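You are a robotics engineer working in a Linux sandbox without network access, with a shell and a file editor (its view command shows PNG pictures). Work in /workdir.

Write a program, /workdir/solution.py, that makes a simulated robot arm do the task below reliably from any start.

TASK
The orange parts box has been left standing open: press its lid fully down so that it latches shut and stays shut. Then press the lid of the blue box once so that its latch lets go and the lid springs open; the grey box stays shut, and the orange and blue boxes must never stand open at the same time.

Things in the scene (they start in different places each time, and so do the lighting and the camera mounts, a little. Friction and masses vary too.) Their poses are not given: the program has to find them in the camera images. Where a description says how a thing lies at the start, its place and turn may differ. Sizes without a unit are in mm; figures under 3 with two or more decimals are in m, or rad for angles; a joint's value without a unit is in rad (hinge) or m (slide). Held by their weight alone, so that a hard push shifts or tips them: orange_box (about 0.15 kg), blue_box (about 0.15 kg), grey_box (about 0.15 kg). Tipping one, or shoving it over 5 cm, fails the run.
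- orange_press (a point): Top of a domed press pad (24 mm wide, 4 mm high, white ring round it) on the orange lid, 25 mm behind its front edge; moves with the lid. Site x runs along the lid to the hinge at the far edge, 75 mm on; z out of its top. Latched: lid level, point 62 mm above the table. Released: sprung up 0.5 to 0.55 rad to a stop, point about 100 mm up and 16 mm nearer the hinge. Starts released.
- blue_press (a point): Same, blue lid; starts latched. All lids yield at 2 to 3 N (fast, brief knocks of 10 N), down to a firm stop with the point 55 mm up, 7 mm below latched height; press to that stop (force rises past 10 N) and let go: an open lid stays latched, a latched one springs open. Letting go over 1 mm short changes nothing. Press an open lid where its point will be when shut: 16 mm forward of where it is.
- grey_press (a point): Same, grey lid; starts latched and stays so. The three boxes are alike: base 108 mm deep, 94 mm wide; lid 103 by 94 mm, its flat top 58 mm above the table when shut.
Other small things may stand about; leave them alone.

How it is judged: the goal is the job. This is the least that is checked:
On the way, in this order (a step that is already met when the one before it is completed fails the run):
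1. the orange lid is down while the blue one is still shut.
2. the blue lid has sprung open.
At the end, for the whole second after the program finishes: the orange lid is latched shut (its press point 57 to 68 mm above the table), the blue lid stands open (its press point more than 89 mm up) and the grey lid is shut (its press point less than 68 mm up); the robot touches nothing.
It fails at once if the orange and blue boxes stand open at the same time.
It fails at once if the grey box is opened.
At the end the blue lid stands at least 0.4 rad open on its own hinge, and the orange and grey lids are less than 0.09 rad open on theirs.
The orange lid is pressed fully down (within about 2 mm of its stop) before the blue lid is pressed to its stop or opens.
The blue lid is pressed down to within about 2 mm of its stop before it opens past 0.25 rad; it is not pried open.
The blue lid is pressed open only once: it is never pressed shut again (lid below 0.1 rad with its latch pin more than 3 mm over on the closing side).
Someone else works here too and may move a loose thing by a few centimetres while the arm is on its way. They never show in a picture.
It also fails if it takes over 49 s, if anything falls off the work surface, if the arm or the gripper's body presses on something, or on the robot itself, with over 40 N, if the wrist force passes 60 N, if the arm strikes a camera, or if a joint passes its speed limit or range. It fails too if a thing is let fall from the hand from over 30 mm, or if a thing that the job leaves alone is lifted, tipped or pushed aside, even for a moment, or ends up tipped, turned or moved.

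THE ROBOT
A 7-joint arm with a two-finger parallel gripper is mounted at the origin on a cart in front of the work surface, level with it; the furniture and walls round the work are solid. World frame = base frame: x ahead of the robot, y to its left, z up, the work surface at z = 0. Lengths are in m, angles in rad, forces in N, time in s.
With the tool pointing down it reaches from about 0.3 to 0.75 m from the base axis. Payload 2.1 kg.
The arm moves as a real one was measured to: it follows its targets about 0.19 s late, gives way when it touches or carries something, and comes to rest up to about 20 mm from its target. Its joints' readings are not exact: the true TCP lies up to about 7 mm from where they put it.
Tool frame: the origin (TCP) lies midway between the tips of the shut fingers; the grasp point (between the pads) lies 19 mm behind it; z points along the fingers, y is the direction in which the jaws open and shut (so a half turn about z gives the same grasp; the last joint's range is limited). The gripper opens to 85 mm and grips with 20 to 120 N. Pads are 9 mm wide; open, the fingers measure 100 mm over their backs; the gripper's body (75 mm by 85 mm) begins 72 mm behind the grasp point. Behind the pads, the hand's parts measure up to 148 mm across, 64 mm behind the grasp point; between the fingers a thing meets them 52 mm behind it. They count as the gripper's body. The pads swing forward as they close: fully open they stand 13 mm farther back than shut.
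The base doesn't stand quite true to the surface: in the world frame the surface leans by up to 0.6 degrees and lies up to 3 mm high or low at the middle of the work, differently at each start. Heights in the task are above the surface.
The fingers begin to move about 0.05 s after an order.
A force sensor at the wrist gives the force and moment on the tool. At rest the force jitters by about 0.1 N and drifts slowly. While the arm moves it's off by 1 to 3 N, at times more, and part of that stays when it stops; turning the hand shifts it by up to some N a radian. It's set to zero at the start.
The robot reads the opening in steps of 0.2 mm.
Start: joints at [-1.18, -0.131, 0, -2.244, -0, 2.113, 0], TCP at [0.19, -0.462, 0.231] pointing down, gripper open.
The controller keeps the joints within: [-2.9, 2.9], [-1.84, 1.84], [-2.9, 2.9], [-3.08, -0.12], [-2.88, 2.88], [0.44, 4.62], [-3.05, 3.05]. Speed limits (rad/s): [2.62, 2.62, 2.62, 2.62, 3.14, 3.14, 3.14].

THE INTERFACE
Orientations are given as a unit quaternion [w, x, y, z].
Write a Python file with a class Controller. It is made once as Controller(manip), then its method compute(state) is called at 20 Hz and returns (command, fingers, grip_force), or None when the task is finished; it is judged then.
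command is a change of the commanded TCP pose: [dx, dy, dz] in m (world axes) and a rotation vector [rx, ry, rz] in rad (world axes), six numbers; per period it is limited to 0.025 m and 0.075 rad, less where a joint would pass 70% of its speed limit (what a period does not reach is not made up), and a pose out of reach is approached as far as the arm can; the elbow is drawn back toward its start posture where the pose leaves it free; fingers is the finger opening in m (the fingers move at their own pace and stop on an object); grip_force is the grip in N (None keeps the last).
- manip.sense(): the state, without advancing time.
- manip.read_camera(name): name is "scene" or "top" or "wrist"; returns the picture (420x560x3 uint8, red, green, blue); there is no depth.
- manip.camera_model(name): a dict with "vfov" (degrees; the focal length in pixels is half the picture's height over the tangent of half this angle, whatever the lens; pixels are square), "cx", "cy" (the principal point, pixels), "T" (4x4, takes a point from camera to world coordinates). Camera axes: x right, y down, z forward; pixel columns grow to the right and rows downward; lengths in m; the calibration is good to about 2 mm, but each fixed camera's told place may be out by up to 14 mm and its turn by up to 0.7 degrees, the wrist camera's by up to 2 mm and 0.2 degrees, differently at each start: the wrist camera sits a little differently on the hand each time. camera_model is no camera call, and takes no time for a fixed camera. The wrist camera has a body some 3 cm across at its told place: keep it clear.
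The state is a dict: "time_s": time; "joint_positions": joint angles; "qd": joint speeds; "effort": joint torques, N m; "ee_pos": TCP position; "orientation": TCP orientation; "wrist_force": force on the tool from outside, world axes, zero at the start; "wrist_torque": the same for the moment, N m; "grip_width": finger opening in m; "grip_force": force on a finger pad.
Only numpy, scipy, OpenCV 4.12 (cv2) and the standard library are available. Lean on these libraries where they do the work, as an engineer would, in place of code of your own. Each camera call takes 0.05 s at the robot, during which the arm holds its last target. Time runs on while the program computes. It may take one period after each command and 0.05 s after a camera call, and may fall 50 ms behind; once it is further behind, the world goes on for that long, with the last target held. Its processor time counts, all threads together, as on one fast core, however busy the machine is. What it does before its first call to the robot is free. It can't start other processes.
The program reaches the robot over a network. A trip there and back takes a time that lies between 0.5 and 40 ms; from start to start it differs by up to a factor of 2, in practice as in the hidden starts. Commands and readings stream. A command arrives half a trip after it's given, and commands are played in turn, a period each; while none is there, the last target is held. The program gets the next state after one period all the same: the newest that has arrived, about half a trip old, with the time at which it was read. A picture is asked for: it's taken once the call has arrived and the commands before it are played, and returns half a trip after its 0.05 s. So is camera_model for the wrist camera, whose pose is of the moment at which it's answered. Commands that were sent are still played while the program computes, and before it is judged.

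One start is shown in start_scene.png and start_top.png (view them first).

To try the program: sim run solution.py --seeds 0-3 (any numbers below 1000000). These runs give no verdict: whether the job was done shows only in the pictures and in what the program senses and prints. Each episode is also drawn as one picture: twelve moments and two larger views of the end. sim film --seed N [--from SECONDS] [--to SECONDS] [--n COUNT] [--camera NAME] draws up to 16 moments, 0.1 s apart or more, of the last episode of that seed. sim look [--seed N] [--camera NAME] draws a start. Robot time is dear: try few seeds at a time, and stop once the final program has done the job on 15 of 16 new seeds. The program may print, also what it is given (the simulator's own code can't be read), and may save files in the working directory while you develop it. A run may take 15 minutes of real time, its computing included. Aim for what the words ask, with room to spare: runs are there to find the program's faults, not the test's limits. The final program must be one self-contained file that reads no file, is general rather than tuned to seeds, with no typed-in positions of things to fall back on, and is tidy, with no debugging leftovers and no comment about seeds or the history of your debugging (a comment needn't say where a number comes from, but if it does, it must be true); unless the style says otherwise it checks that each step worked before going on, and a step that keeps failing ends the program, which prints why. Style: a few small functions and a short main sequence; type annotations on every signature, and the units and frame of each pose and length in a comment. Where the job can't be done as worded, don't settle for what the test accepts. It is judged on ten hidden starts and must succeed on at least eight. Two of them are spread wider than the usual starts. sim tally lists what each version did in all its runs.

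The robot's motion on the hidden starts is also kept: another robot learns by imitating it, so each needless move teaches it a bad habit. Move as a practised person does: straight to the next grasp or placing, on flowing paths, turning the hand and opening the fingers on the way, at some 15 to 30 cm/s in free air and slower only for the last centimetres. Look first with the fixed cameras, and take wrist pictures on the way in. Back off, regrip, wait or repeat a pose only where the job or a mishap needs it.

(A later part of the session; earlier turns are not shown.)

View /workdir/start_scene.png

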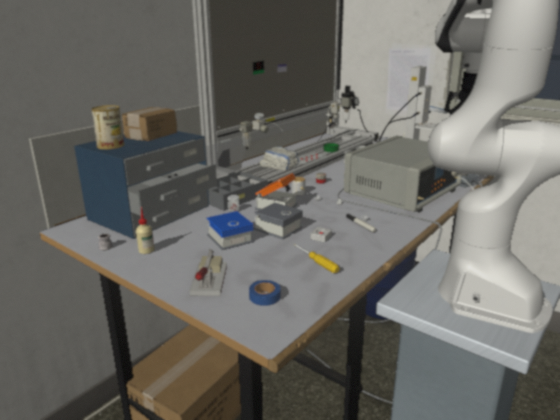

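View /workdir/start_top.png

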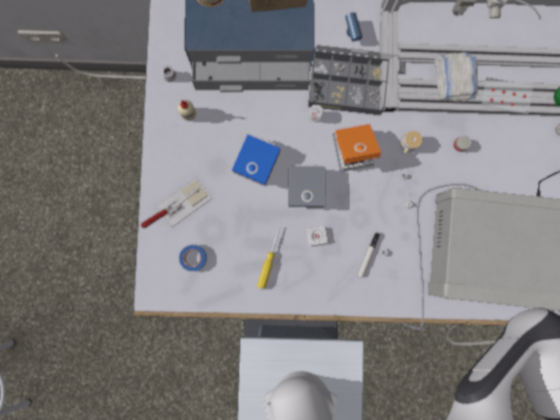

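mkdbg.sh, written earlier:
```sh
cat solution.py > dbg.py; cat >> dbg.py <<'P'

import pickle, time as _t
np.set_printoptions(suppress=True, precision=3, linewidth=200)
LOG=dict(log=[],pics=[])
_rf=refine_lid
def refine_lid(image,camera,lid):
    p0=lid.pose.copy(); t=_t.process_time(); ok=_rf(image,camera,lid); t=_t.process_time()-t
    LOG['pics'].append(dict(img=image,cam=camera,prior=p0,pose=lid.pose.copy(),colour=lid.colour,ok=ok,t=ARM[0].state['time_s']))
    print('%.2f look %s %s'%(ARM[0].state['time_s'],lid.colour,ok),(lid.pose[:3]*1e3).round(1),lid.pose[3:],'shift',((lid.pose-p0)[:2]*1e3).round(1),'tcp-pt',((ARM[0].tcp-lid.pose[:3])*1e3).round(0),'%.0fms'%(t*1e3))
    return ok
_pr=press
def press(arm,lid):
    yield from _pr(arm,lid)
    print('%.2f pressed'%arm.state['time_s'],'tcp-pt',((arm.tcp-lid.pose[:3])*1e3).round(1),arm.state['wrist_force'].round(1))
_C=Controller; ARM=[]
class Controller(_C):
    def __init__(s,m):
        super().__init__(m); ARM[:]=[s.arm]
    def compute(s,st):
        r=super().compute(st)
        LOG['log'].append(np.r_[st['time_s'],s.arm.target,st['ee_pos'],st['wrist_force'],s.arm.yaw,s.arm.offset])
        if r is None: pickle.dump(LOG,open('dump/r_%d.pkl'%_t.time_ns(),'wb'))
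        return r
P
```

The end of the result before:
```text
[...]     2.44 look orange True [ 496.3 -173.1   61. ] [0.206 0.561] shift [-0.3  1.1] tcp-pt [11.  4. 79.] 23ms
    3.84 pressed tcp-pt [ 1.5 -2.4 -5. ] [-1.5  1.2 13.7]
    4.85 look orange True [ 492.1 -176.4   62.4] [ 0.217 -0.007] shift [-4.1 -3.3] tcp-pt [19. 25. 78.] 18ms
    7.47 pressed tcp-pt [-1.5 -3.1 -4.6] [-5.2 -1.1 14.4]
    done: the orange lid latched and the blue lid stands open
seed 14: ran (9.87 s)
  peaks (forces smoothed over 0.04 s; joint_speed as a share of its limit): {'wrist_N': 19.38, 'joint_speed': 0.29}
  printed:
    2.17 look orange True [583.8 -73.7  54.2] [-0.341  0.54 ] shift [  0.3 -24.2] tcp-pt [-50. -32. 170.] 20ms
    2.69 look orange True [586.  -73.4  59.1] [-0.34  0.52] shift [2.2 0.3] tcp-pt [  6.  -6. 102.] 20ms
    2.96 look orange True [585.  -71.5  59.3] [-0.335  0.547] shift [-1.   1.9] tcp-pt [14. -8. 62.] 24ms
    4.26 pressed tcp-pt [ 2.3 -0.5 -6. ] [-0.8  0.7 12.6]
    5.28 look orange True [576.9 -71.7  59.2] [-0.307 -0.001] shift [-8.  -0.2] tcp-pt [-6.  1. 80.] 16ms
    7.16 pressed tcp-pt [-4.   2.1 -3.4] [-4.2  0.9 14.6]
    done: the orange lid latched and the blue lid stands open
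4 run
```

```bash
cd /workdir; sed -n '20,90p;150,400p' solution.py; awk 'length>115' solution.py
```

```bash
cd /workdir; sim run solution.py --seeds 100-107
```

```text
Camera = dict[str, Any]
Steps = Iterator[np.ndarray]  # one TCP command a period: shift (m) and turn (rad), world axes

# Box frame: origin at the press point of the latched lid, x toward the hinge, z up; m.
HINGE = np.array([0.075, 0.0, -0.012])
LID_CORNERS = np.array(list(product((-0.025, 0.078), (-0.047, 0.047), (-0.024, -0.004))))
LATCHED_HEIGHT = 0.062  # m, press point above the table
STOP_DEPTH = 0.007  # m, from the latched height down to the firm stop
OPEN_TILT = 0.53  # rad, hinge angle of a released lid
SWINGING = (0.12, 0.45)  # rad, a lid seen between these angles is neither shut nor open yet
HUES = {"orange": (3, 21), "blue": (98, 124)}  # OpenCV hue, 0 to 180
SATURATIONS = (115, 80, 150)  # least saturation (0 to 255) of a lid, tried in turn

IMAGE_SIZE = np.array([560, 420])  # pixels
# What the shut gripper hides in the wrist picture, with a margin; pixels.
HAND_OUTLINE = np.array([(55, 420), (250, 303), (284, 303), (288, 247), (350, 247), (392, 298),
                         (450, 303), (560, 352), (560, 420)], np.int32)
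PICTURE_AGE = 0.055  # s, by which a picture is older than the state that comes with it
LOOK_RANGES = (0.16, 0.085, 0.042)  # m, from the TCP to the lid, at which to take pictures
LOOK_INTERVAL = 0.2  # s between pictures at least, since each holds the arm's target briefly

PERIOD = 0.05  # s
ARM_LAG = 0.25  # s, from giving a target to reading the TCP there
TRAVEL_SPEED = 0.28  # m/s
PRESS_SPEED = 0.055  # m/s
ACCELERATION = 1.0  # m/s^2
TURN_SPEED = 1.2  # rad/s
TURN_ACCELERATION = 4.0  # rad/s^2
GAIN = 4.0  # 1/s, speed per distance left
ARC_LEAD = 1.4  # the pad's sideways travel is overstated by this, to make up for joint friction
CLEAR_HEIGHT = 0.15  # m, world z of the TCP, well above an open lid
SEARCH_HEIGHT = 0.23  # m, world z of the TCP, for a wider view
STOP_FORCE = 12.0  # N, upward force that shows a lid is on its stop
GRIP_FORCE = 30.0  # N
ATTEMPTS = 3
APPROACH_TIMEOUT = 8.0  # s
RELEASE_TIMEOUT = 4.0  # s


class Fault(Exception):
    """A step failed for good; the message says why."""


@dataclass
class Lid:
    """The latest estimate of one box's lid."""
    colour: str
    # x, y, z of the press point when latched (m, world), yaw of the box frame, hinge angle (rad)
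    pose: np.ndarray

    @property
    def is_open(self) -> bool:
        return bool(self.pose[4] > OPEN_TILT / 2)

    @property
    def top(self) -> float:
        """World z (m) of the lid's highest point: the pad, or the front edge when open."""
        return max(self.pose[2], lid_corners(self.pose)[:, 2].max())

    def pad_at(self, height: float) -> np.ndarray:
        """World x, y (m) of the press point once it is pushed down its arc to a world z (m)."""
        radius, rest = np.linalg.norm(HINGE), np.arctan2(-HINGE[2], HINGE[0])
        angle = np.arcsin(np.clip((height - self.pose[2] - HINGE[2]) / radius, 0.0, 1.0))
        angle = np.clip(angle, rest, rest + (OPEN_TILT if self.is_open else 0.0))
        inward = np.array([np.cos(self.pose[3]), np.sin(self.pose[3])])
        return self.pose[:2] + inward * (HINGE[0] - radius * np.cos(angle))


# ---------------------------------------------------------------- vision

def lid_corners(pose: np.ndarray) -> np.ndarray:
    """Find a lid of known hinge angle in the top picture; its white ring marks the front."""
    mask, outlines = colour_blobs(image, colour, saturation)
    height = LATCHED_HEIGHT + HINGE[0] * np.sin(tilt)  # m, world z of the ring, roughly
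    metres_per_pixel = (camera["T"][2, 3] - height) / focal_length(camera)
    fits = []
    for outline in outlines:
        sides = np.array(cv2.minAreaRect(outline)[1]) * metres_per_pixel
        face = cv2.fillConvexPoly(np.zeros_like(mask), cv2.convexHull(outline), 255)
        ring = cv2.findNonZero(cv2.erode(face, np.ones((7, 7), np.uint8)) & ~mask)
        if ring is None or sides.min() < 0.07 or sides.max() > 0.14:
            continue
        pad = unproject(camera, ring[:, 0].mean(axis=0), height)
        inward = unproject(camera, outline.mean(axis=0), height) - pad
        for yaw in np.arctan2(inward[1], inward[0]) + np.array([0.0, -0.35, 0.35]):
            fits.append(fit_lid(np.array([*pad[:2], LATCHED_HEIGHT, yaw, tilt]), [0, 1, 3], camera, outline))
    pose, share = max(fits, key=lambda fit: fit[1], default=(None, 0.0))
    return Lid(colour, pose) if share > 0.6 else None


def in_wrist_view(pixels: np.ndarray) -> np.ndarray:
    """Which pixels (Nx2) lie within the wrist picture and clear of the gripper."""
    clear = [cv2.pointPolygonTest(HAND_OUTLINE, (float(u), float(v)), False) < 0 for u, v in pixels]
    return np.all((pixels > 2) & (pixels < IMAGE_SIZE - 3), axis=1) & np.array(clear, bool)


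def refine_lid(image: np.ndarray, camera: Camera, lid: Lid, saturation: int) -> bool:
    """Update a lid's pose and hinge angle from a wrist picture; False if it is not seen well."""
    corners = lid_corners(lid.pose)
    silhouette = cv2.convexHull(project(camera, corners).astype(np.float32))
    outline = max(colour_blobs(image, lid.colour, saturation)[1], default=None,
                  key=lambda o: cv2.intersectConvexConvex(silhouette, cv2.convexHull(o.astype(np.float32)))[0])
    if outline is None:
        return False
    middle = corners.mean(axis=0)  # m, world
    shift = unproject(camera, np.array(cv2.minAreaRect(outline)[0]), middle[2]) - middle
    outline = outline[::1 + len(outline) // 150]
    outline = outline[in_wrist_view(outline)]
    if len(outline) < 40:
        return False
    fits = [fit_lid(np.array([*(lid.pose[:3] + shift), lid.pose[3], tilt]), [0, 1, 2, 3, 4], camera, outline)
            for tilt in (0.0, OPEN_TILT)]
    # m and rad: how far a believable fit may lie from the last place, the nominal height, half open
    centre = np.array([*lid.pose[:2], LATCHED_HEIGHT, lid.pose[3], OPEN_TILT / 2])
    fits = [fit for fit in fits if np.all(np.abs(fit[0] - centre) < [0.1, 0.1, 0.025, 0.7, 0.42])]
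    pose, share = max(fits, key=lambda fit: fit[1], default=(None, 0.0))
    if share < 0.7:
        return False
    lid.pose = pose
    return True


# ---------------------------------------------------------------- the arm

def limit(vector: np.ndarray, length: float) -> np.ndarray:
    """The vector, shortened to the given length if it is longer."""
    return vector * min(1.0, length / max(np.linalg.norm(vector), 1e-9))


def tool_pose(state: State) -> np.ndarray:
    """4x4 transform from the tool frame to the world frame (m)."""
    pose = np.eye(4)
    pose[:3, :3] = Rotation.from_quat(state["orientation"], scalar_first=True).as_matrix()
    pose[:3, 3] = state["ee_pos"]
    return pose


class Arm:
    """Keeps the commanded pose of the downward-pointing tool, and takes wrist pictures."""

    def __init__(self, manip: Any) -> None:
        self.manip = manip
        self.wrist = manip.camera_model("wrist")
        self.state: State = manip.sense()
        tool = tool_pose(self.state)
        self.mount = np.linalg.inv(tool) @ self.wrist["T"]  # camera frame to tool frame, m
        self.target = tool[:3, 3].copy()  # commanded TCP, m, world
        self.yaw = float(np.arctan2(tool[1, 0], tool[0, 0]))  # commanded heading of tool x, rad, world
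        self.velocity = np.zeros(3)  # of the target, m/s, world
        self.turn_rate = 0.0  # rad/s, about world z
        self.offset = np.zeros(2)  # x, y by which the TCP stands off its target, m, world
        self.history = [(self.state["time_s"], *self.target[:2])]  # s, and target x, y in m
        self.next_look = 0.0  # s, earliest time for another picture

    @property
    def tcp(self) -> np.ndarray:
        """The TCP as read, m, world."""
        return self.state["ee_pos"]

    def step(self, velocity: np.ndarray, turn_rate: float = 0.0) -> np.ndarray:
        """The next command, easing toward a velocity (m/s, world) and turn rate (rad/s)."""
        self.velocity += limit(limit(velocity, TRAVEL_SPEED) - self.velocity, ACCELERATION * PERIOD)
        change = np.clip(turn_rate, -TURN_SPEED, TURN_SPEED) - self.turn_rate
        self.turn_rate += np.clip(change, -TURN_ACCELERATION * PERIOD, TURN_ACCELERATION * PERIOD)
        self.target += self.velocity * PERIOD
        self.yaw += self.turn_rate * PERIOD
        self.history.append((self.state["time_s"], *self.target[:2]))
        return np.array([*self.velocity, 0.0, 0.0, self.turn_rate]) * PERIOD

    def learn_offset(self) -> None:
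        """Filter the sideways gap between the TCP and the target it should have reached by now."""
        times, *axes = np.array(self.history[-20:]).T
        due = [np.interp(self.state["time_s"] - ARM_LAG, times, axis) for axis in axes]
        self.offset += 0.12 * (self.tcp[:2] - due - self.offset)

    def can_look(self, lid: Lid) -> bool:
        """Whether another wrist picture may be taken, and should show the front of a lid."""
        if self.state["time_s"] < self.next_look:
            return False
        camera = {**self.wrist, "T": tool_pose(self.state) @ self.mount}
        return bool(in_wrist_view(project(camera, lid_corners(lid.pose)[:4])).all())

    def look(self, lid: Lid) -> bool:
        """Update a lid from a wrist picture taken on the move; False if it is not seen well."""
        before = self.state
        image = self.manip.read_camera("wrist")
        self.state = self.manip.sense()
        self.next_look = self.state["time_s"] + LOOK_INTERVAL
        share = np.clip(1 - PICTURE_AGE / max(self.state["time_s"] - before["time_s"], PICTURE_AGE), 0, 1)
        first, last = tool_pose(before), tool_pose(self.state)
        tool = first + share * (last - first)
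        tool[:3, :3] = Slerp([0, 1], Rotation.from_matrix([first[:3, :3], last[:3, :3]]))(share).as_matrix()
        camera = {**self.wrist, "T": tool @ self.mount}
        return any(refine_lid(image, camera, lid, saturation) for saturation in SATURATIONS)


# ---------------------------------------------------------------- the steps

def survey(manip: Any, tilts: dict[str, float]) -> list[Lid]:
    """Find the lids, given by colour and hinge angle (rad), with the top camera."""
    camera = manip.camera_model("top")
    found: dict[str, Lid | None] = dict.fromkeys(tilts)
    for _ in range(ATTEMPTS):
        image = manip.read_camera("top")
        for colour, saturation in product(tilts, SATURATIONS):
            found[colour] = found[colour] or locate_lid(image, camera, colour, tilts[colour], saturation)
        if all(found.values()):
            return list(found.values())
    raise Fault(f"the top camera shows no {' or '.join(c for c in found if not found[c])} lid")


def steer(arm: Arm, lid: Lid) -> tuple[np.ndarray, float, float]:
    """Velocity (m/s, world x, y) and turn rate (rad/s) to get over a lid, and the gap (m) left."""
    ahead = lid.pad_at(lid.top) - arm.offset - arm.target[:2]
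    gap = float(np.linalg.norm(ahead))
    velocity = limit(1.4 * GAIN * ahead, min(TRAVEL_SPEED, np.sqrt(0.7 * ACCELERATION * gap)))
    return velocity, (lid.pose[3] - arm.yaw) / (gap / TRAVEL_SPEED + 0.2), gap


def approach(arm: Arm, lid: Lid) -> Steps:
    """Curve down to just above a lid's pad, turning to the box and looking on the way.

    The path is a funnel: the nearer the hand is to being over the pad, the lower it may go.
    So if the box has been moved, the hand stays clear until it is over the pad again.
    If the lid is lost from sight, the hand climbs for a wider view.
    """
    cruise = max(arm.target[2], CLEAR_HEIGHT)  # m, world z
    deadline = arm.state["time_s"] + APPROACH_TIMEOUT
    marks, misses = list(LOOK_RANGES), 0
    while arm.state["time_s"] < deadline:
        distance = np.linalg.norm(arm.tcp - [*lid.pad_at(lid.top), lid.top])
        if (misses or marks and distance < marks[0]) and arm.can_look(lid):
            if arm.look(lid):
                marks, misses = [mark for mark in LOOK_RANGES if mark < distance], 0
            else:
                misses += 1
        arm.learn_offset()
        sideways, turn_rate, gap = steer(arm, lid)
        if not marks and gap < 0.004:
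            return
        floor = lid.top + 0.005  # m, world z
        level = floor + (cruise - floor) * (1 - np.exp(-max(gap - 0.005, 0.0) / 0.04))
        if misses > 1:
            level = SEARCH_HEIGHT
        yield arm.step(np.append(sideways, GAIN * (level - arm.target[2])), turn_rate)
    raise Fault(f"could not see the {lid.colour} lid well enough to line up over it")


def press(arm: Arm, lid: Lid) -> Steps:
    """Push the pad down until the force shows the stop, or the hand is past where that can be.

    The fingertips grip the lid, so they follow the pad's arc; straight down would drag the box.
    """
    stop = lid.pose[2] - STOP_DEPTH  # m, world z
    start = lid.pad_at(lid.top)  # m, world x and y
    resting_force = arm.state["wrist_force"][2]
    firm_periods = 0
    while firm_periods < 2 and arm.tcp[2] > stop - 0.02 and arm.target[2] > arm.tcp[2] - 0.06:
        arm.learn_offset()
        aim = start + ARC_LEAD * (lid.pad_at(arm.target[2]) - start)  # m, world x and y
        sideways = 2.5 * GAIN * (aim - arm.offset - arm.target[:2])
        speed = np.clip(GAIN * (arm.target[2] - stop), PRESS_SPEED, 1.5 * PRESS_SPEED)
        yield arm.step(np.append(sideways, -speed))
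        firm_periods = firm_periods + 1 if arm.state["wrist_force"][2] - resting_force > STOP_FORCE else 0


def release(arm: Arm, lid: Lid, onward: Lid | None) -> Steps:
    """Lift off a lid, set out for the next one if there is one, and see how the lid comes to stand.

    An unlatched lid rises slowly: it shows soon that it is not shut, but takes longer to be open.
    """
    wait = 0.4 if onward else 0.85  # s, from the fingertips leaving the lid to the picture
    deadline = arm.state["time_s"] + RELEASE_TIMEOUT
    look_time = np.inf
    pad = lid.pose[:2].copy()  # m, world x and y
    lift_off = max(lid.pose[2], arm.tcp[2] + STOP_DEPTH)  # m, world z; the TCP is rising once above it
    arm.offset[:] = 0.0  # it comes from joint friction, which turns round as the arm starts up
    while arm.state["time_s"] < deadline:
        if arm.tcp[2] > lift_off:
            look_time = min(look_time, arm.state["time_s"] + wait)
        if arm.state["time_s"] >= max(look_time, arm.next_look) and arm.tcp[2] > lid.pose[2] + 0.055:
            if arm.look(lid) and not SWINGING[0] < lid.pose[4] < SWINGING[1]:
                return
            onward = None
        if onward and arm.target[2] > CLEAR_HEIGHT - 0.03:
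            sideways, turn_rate, _ = steer(arm, onward)
        else:
            sideways, turn_rate = 2.5 * GAIN * (pad - arm.target[:2]), 0.0
        sideways = limit(sideways, TRAVEL_SPEED / 2)  # keeps this lid in view for the picture
        yield arm.step(np.append(sideways, GAIN * (CLEAR_HEIGHT - arm.target[2])), turn_rate / 2)
    raise Fault(f"could not see the {lid.colour} lid either shut or fully open after pressing it")


def toggle(arm: Arm, lid: Lid, want_open: bool, onward: Lid | None) -> Steps:
    """Press a lid, and again only if the pictures show that the press changed nothing."""
    for _ in range(ATTEMPTS):
        yield from approach(arm, lid)
        if lid.is_open != want_open:
            yield from press(arm, lid)
        yield from release(arm, lid, onward)
        if lid.is_open == want_open:
            return
        print(f"the {lid.colour} lid did not change when pressed")
    raise Fault(f"the {lid.colour} lid would not {'open' if want_open else 'latch'} in {ATTEMPTS} presses")


def job(arm: Arm) -> Steps:
    """The main sequence."""
    orange, blue = survey(arm.manip, {"orange": OPEN_TILT, "blue": 0.0})
    yield from toggle(arm, orange, want_open=False, onward=blue)
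    yield from toggle(arm, blue, want_open=True, onward=None)
    print("done: the orange lid latched and the blue lid stands open")


class Controller:
    """Plays the job one period at a time, with the fingers shut."""

    def __init__(self, manip: Any) -> None:
        self.arm = Arm(manip)
        self.steps = job(self.arm)

    def compute(self, state: State) -> tuple[np.ndarray, float, float] | None:
```

```text
seed 100: ran (10.32 s)
  peaks (forces smoothed over 0.04 s; joint_speed as a share of its limit): {'wrist_N': 18.56, 'joint_speed': 0.21}
  printed:
    done: the orange lid latched and the blue lid stands open
seed 101: ran (9.69 s)
  peaks (forces smoothed over 0.04 s; joint_speed as a share of its limit): {'wrist_N': 19.45, 'joint_speed': 0.18}
  printed:
    done: the orange lid latched and the blue lid stands open
seed 102: ran (10.88 s)
  peaks (forces smoothed over 0.04 s; joint_speed as a share of its limit): {'wrist_N': 18.53, 'joint_speed': 0.24}; upsets: ['orange_box was moved 26 mm at 2.7 s']
  printed:
    done: the orange lid latched and the blue lid stands open
seed 103: ran (10.86 s)
  peaks (forces smoothed over 0.04 s; joint_speed as a share of its limit): {'wrist_N': 19.21, 'joint_speed': 0.18}; upsets: ['orange_box was moved 18 mm at 1.9 s']
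  printed:
    done: the orange lid latched and the blue lid stands open
seed 104: ran (10.66 s)
  peaks (forces smoothed over 0.04 s; joint_speed as a share of its limit): {'wrist_N': 20.1, 'joint_speed': 0.25}
  printed:
    done: the orange lid latched and the blue lid stands open
seed 105: ran (12.07 s)
  peaks (forces smoothed over 0.04 s; joint_speed as a share of its limit): {'wrist_N': 18.99, 'joint_speed': 0.33}; upsets: ['orange_box was moved 29 mm at 3.4 s']
  printed:
    done: the orange lid latched and the blue lid stands open
seed 106: ran (10.44 s)
  peaks (forces smoothed over 0.04 s; joint_speed as a share of its limit): {'wrist_N': 16.79, 'joint_speed': 0.24}
  printed:
    done: the orange lid latched and the blue lid stands open
seed 107: ran (9.64 s)
  peaks (forces smoothed over 0.04 s; joint_speed as a share of its limit): {'wrist_N': 19.47, 'joint_speed': 0.19}
  printed:
    done: the orange lid latched and the blue lid stands open
seed 100 drawn, picture: /workdir/pics/film_48_100.png
seed 101 drawn, picture: /workdir/pics/film_48_101.png
seed 102 drawn, picture: /workdir/pics/film_48_102.png
seed 103 drawn, picture: /workdir/pics/film_48_103.png
seed 104 drawn, picture: /workdir/pics/film_48_104.png
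seed 105 drawn, picture: /workdir/pics/film_48_105.png
seed 106 drawn, picture: /workdir/pics/film_48_106.png
seed 107 drawn, picture: /workdir/pics/film_48_107.png
8 run
```

```bash
cd /workdir; sim run solution.py --seeds 108-115 | grep -v printed; python3 -c "
import cv2,glob,numpy as np
t=[cv2.resize(cv2.imread(sorted(glob.glob('pics/film_*_%d.png'%s))[-1])[675:],None,fx=.75,fy=.75,interpolation=cv2.INTER_AREA) for s in range(100,116)]
for k in (0,1): cv2.imwrite('e%d.png'%k,np.vstack([np.hstack(t[i:i+2]) for i in range(8*k,8*k+8,2)]))
"; sim tally
```

View /workdir/e0.png

View /workdir/e1.png

```text
seed 108: ran (9.63 s)
  peaks (forces smoothed over 0.04 s; joint_speed as a share of its limit): {'wrist_N': 20.27, 'joint_speed': 0.3}; upsets: ['orange_box was moved 27 mm at 1.8 s']
    done: the orange lid latched and the blue lid stands open
seed 109: ran (10.93 s)
  peaks (forces smoothed over 0.04 s; joint_speed as a share of its limit): {'wrist_N': 19.63, 'joint_speed': 0.23}
    done: the orange lid latched and the blue lid stands open
seed 110: ran (10.41 s)
  peaks (forces smoothed over 0.04 s; joint_speed as a share of its limit): {'wrist_N': 17.17, 'joint_speed': 0.18}
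    done: the orange lid latched and the blue lid stands open
seed 111: ran (10.56 s)
  peaks (forces smoothed over 0.04 s; joint_speed as a share of its limit): {'wrist_N': 19.78, 'joint_speed': 0.2}
    done: the orange lid latched and the blue lid stands open
seed 112: ran (11.41 s)
  peaks (forces smoothed over 0.04 s; joint_speed as a share of its limit): {'wrist_N': 16.84, 'joint_speed': 0.33}
    done: the orange lid latched and the blue lid stands open
seed 113: ran (10.26 s)
  peaks (forces smoothed over 0.04 s; joint_speed as a share of its limit): {'wrist_N': 19.96, 'joint_speed': 0.22}
    done: the orange lid latched and the blue lid stands open
seed 114: ran (10.4 s)
  peaks (forces smoothed over 0.04 s; joint_speed as a share of its limit): {'wrist_N': 18.18, 'joint_speed': 0.27}
    done: the orange lid latched and the blue lid stands open
seed 115: ran (10.14 s)
  peaks (forces smoothed over 0.04 s; joint_speed as a share of its limit): {'wrist_N': 19.31, 'joint_speed': 0.21}
    done: the orange lid latched and the blue lid stands open
seed 108 drawn, picture: /workdir/pics/film_56_108.png
seed 109 drawn, picture: /workdir/pics/film_56_109.png
seed 110 drawn, picture: /workdir/pics/film_56_110.png
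seed 111 drawn, picture: /workdir/pics/film_56_111.png
seed 112 drawn, picture: /workdir/pics/film_56_112.png
seed 113 drawn, picture: /workdir/pics/film_56_113.png
seed 114 drawn, picture: /workdir/pics/film_56_114.png
seed 115 drawn, picture: /workdir/pics/film_56_115.png
8 run
version 1, probe.py: 14 runs, on seeds 0-13; peak wrist force 0 N, highest fall 0 mm, largest shift of a thing to be left alone 0 mm
version 2, exp1.py: 3 runs, on seeds 0-2; peak wrist force 21 N, highest fall 0 mm, largest shift of a thing to be left alone 0 mm
version 3, dbg.py: 4 runs, on seeds 0-3; peak wrist force 21 N, highest fall 0 mm, largest shift of a thing to be left alone 0 mm
version 4, dbg.py: 6 runs, on seeds 0-5; peak wrist force 22 N, highest fall 0 mm, largest shift of a thing to be left alone 0 mm
version 5, inj.py: 2 runs, on seeds 6-7; peak wrist force 21 N, highest fall 0 mm, largest shift of a thing to be left alone 0 mm
version 6, dbg.py: 6 runs, on seeds 8-13; peak wrist force 22 N, highest fall 0 mm, largest shift of a thing to be left alone 0 mm
version 7, inj.py: 1 runs, on seeds 6; peak wrist force 18 N, highest fall 0 mm, largest shift of a thing to be left alone 0 mm
version 8, dbg.py: 4 runs, on seeds 1,8,12,14; peak wrist force 21 N, highest fall 0 mm, largest shift of a thing to be left alone 0 mm
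version 9, solution.py as it stands: 16 runs, on seeds 100-115; peak wrist force 20 N, highest fall 0 mm, largest shift of a thing to be left alone 0 mm
```

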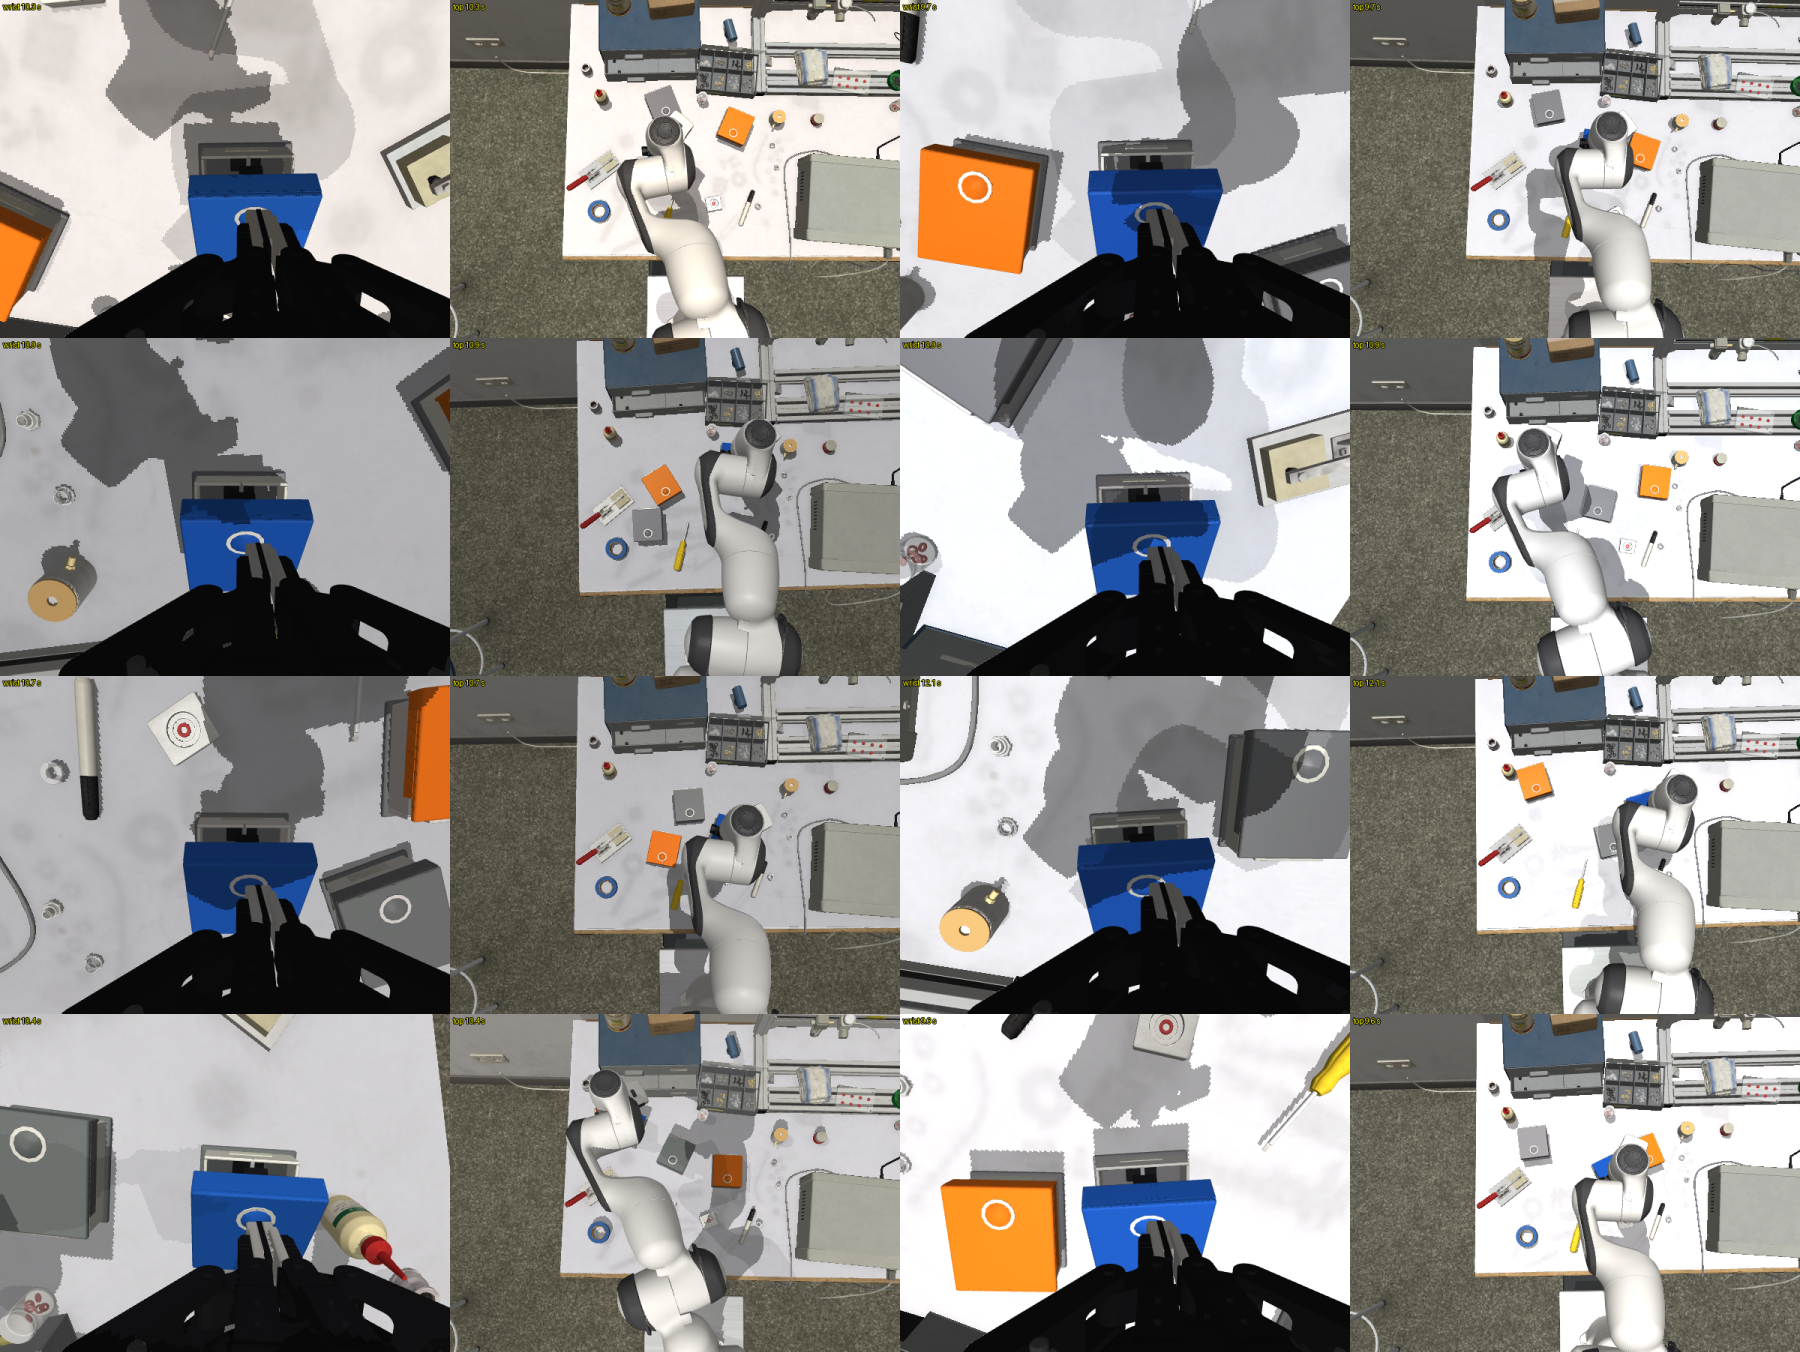

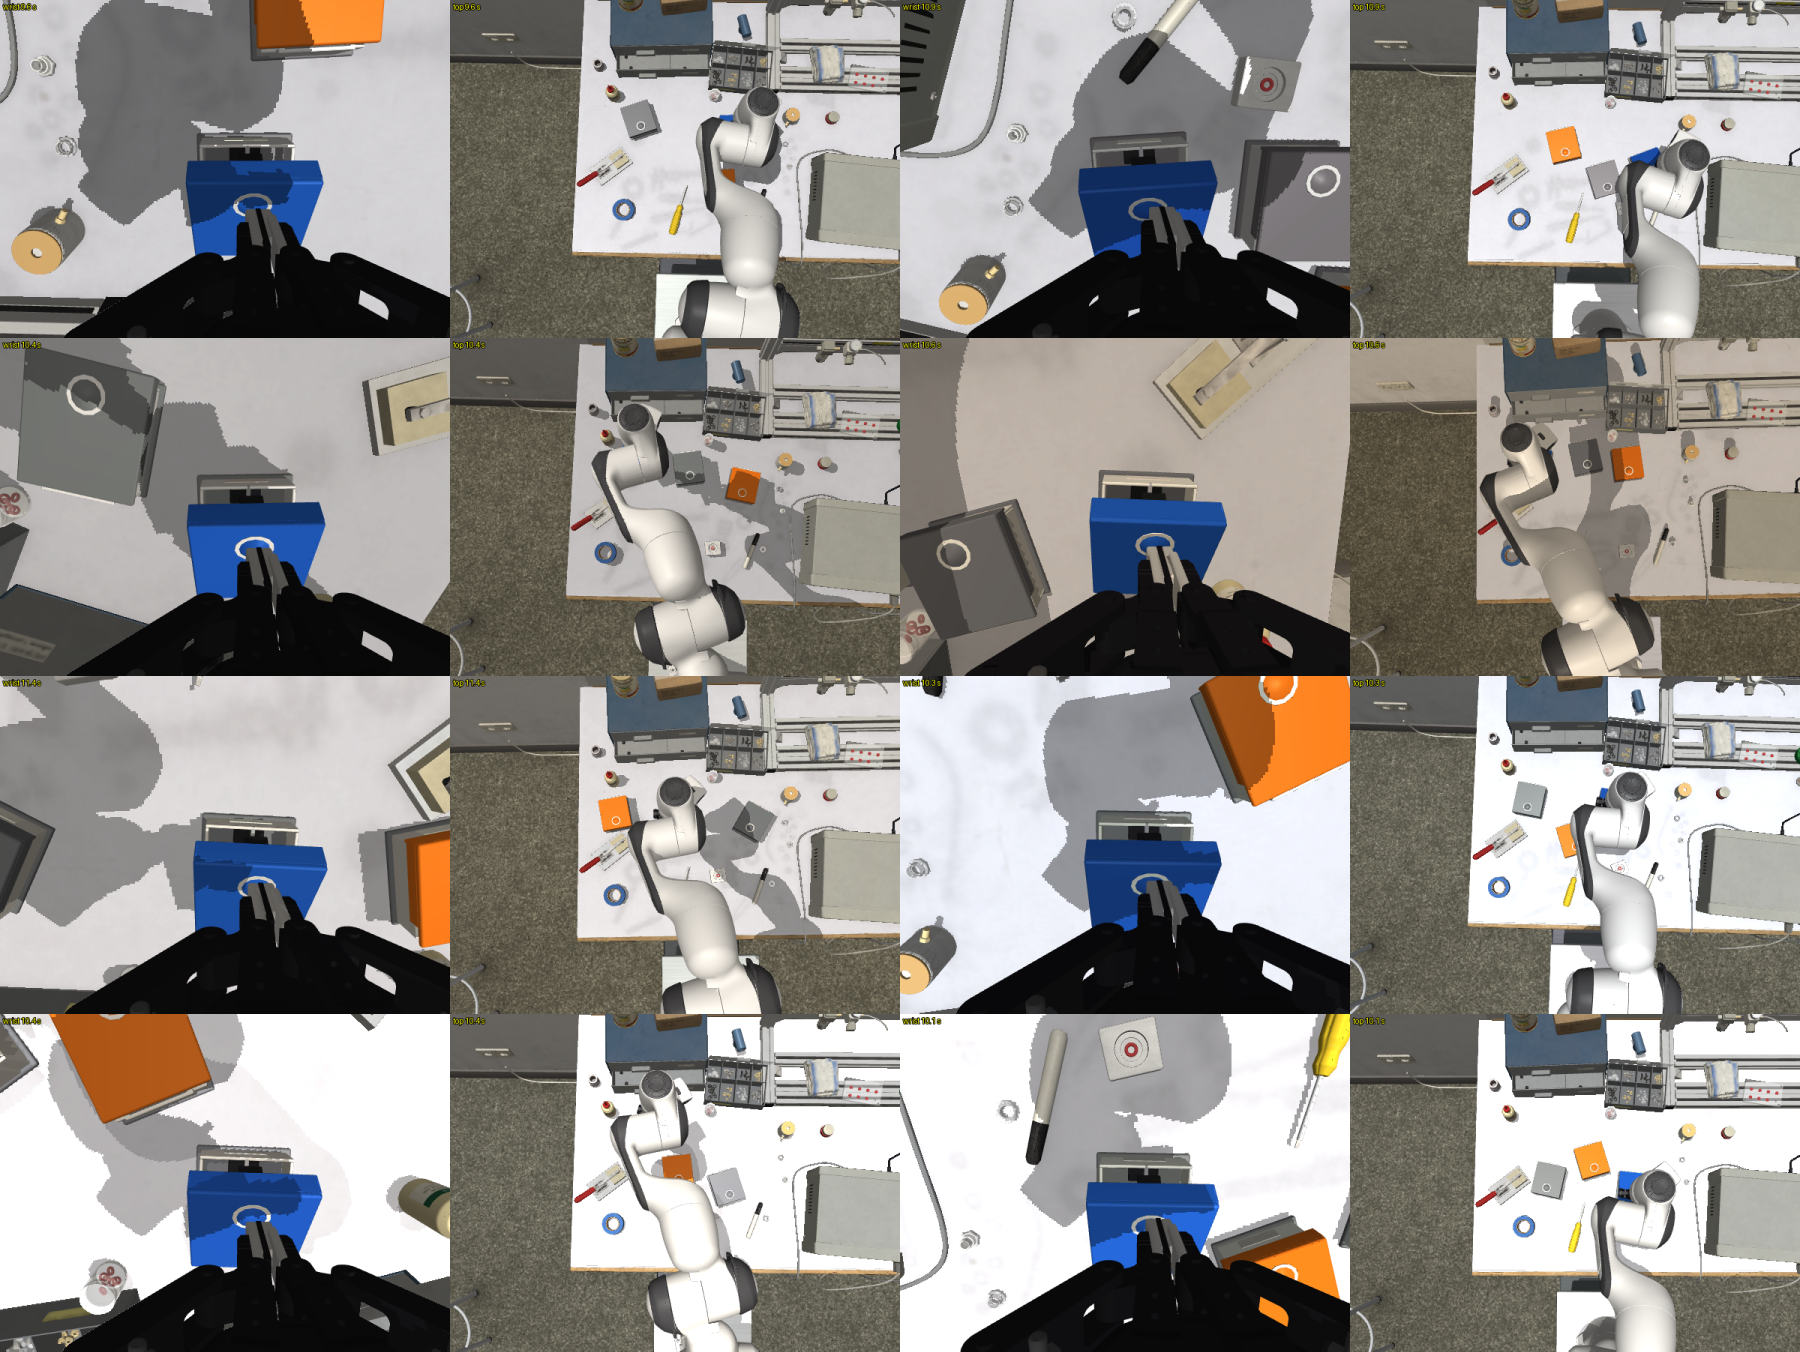

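```bash
cd /workdir; rm -rf a[1-8].py probe.py exp1.py dbg.py inj.py tail.txt mkdbg.sh dump dump0 old starts.pkl m.png m_top.png m_sc.png e0.png e1.png __pycache__; ls; sim tally | tail -1
```

```text
pics
solution.py
start_scene.png
start_top.png
version 9, solution.py as it stands: 16 runs, on seeds 100-115; peak wrist force 20 N, highest fall 0 mm, largest shift of a thing to be left alone 0 mm
```

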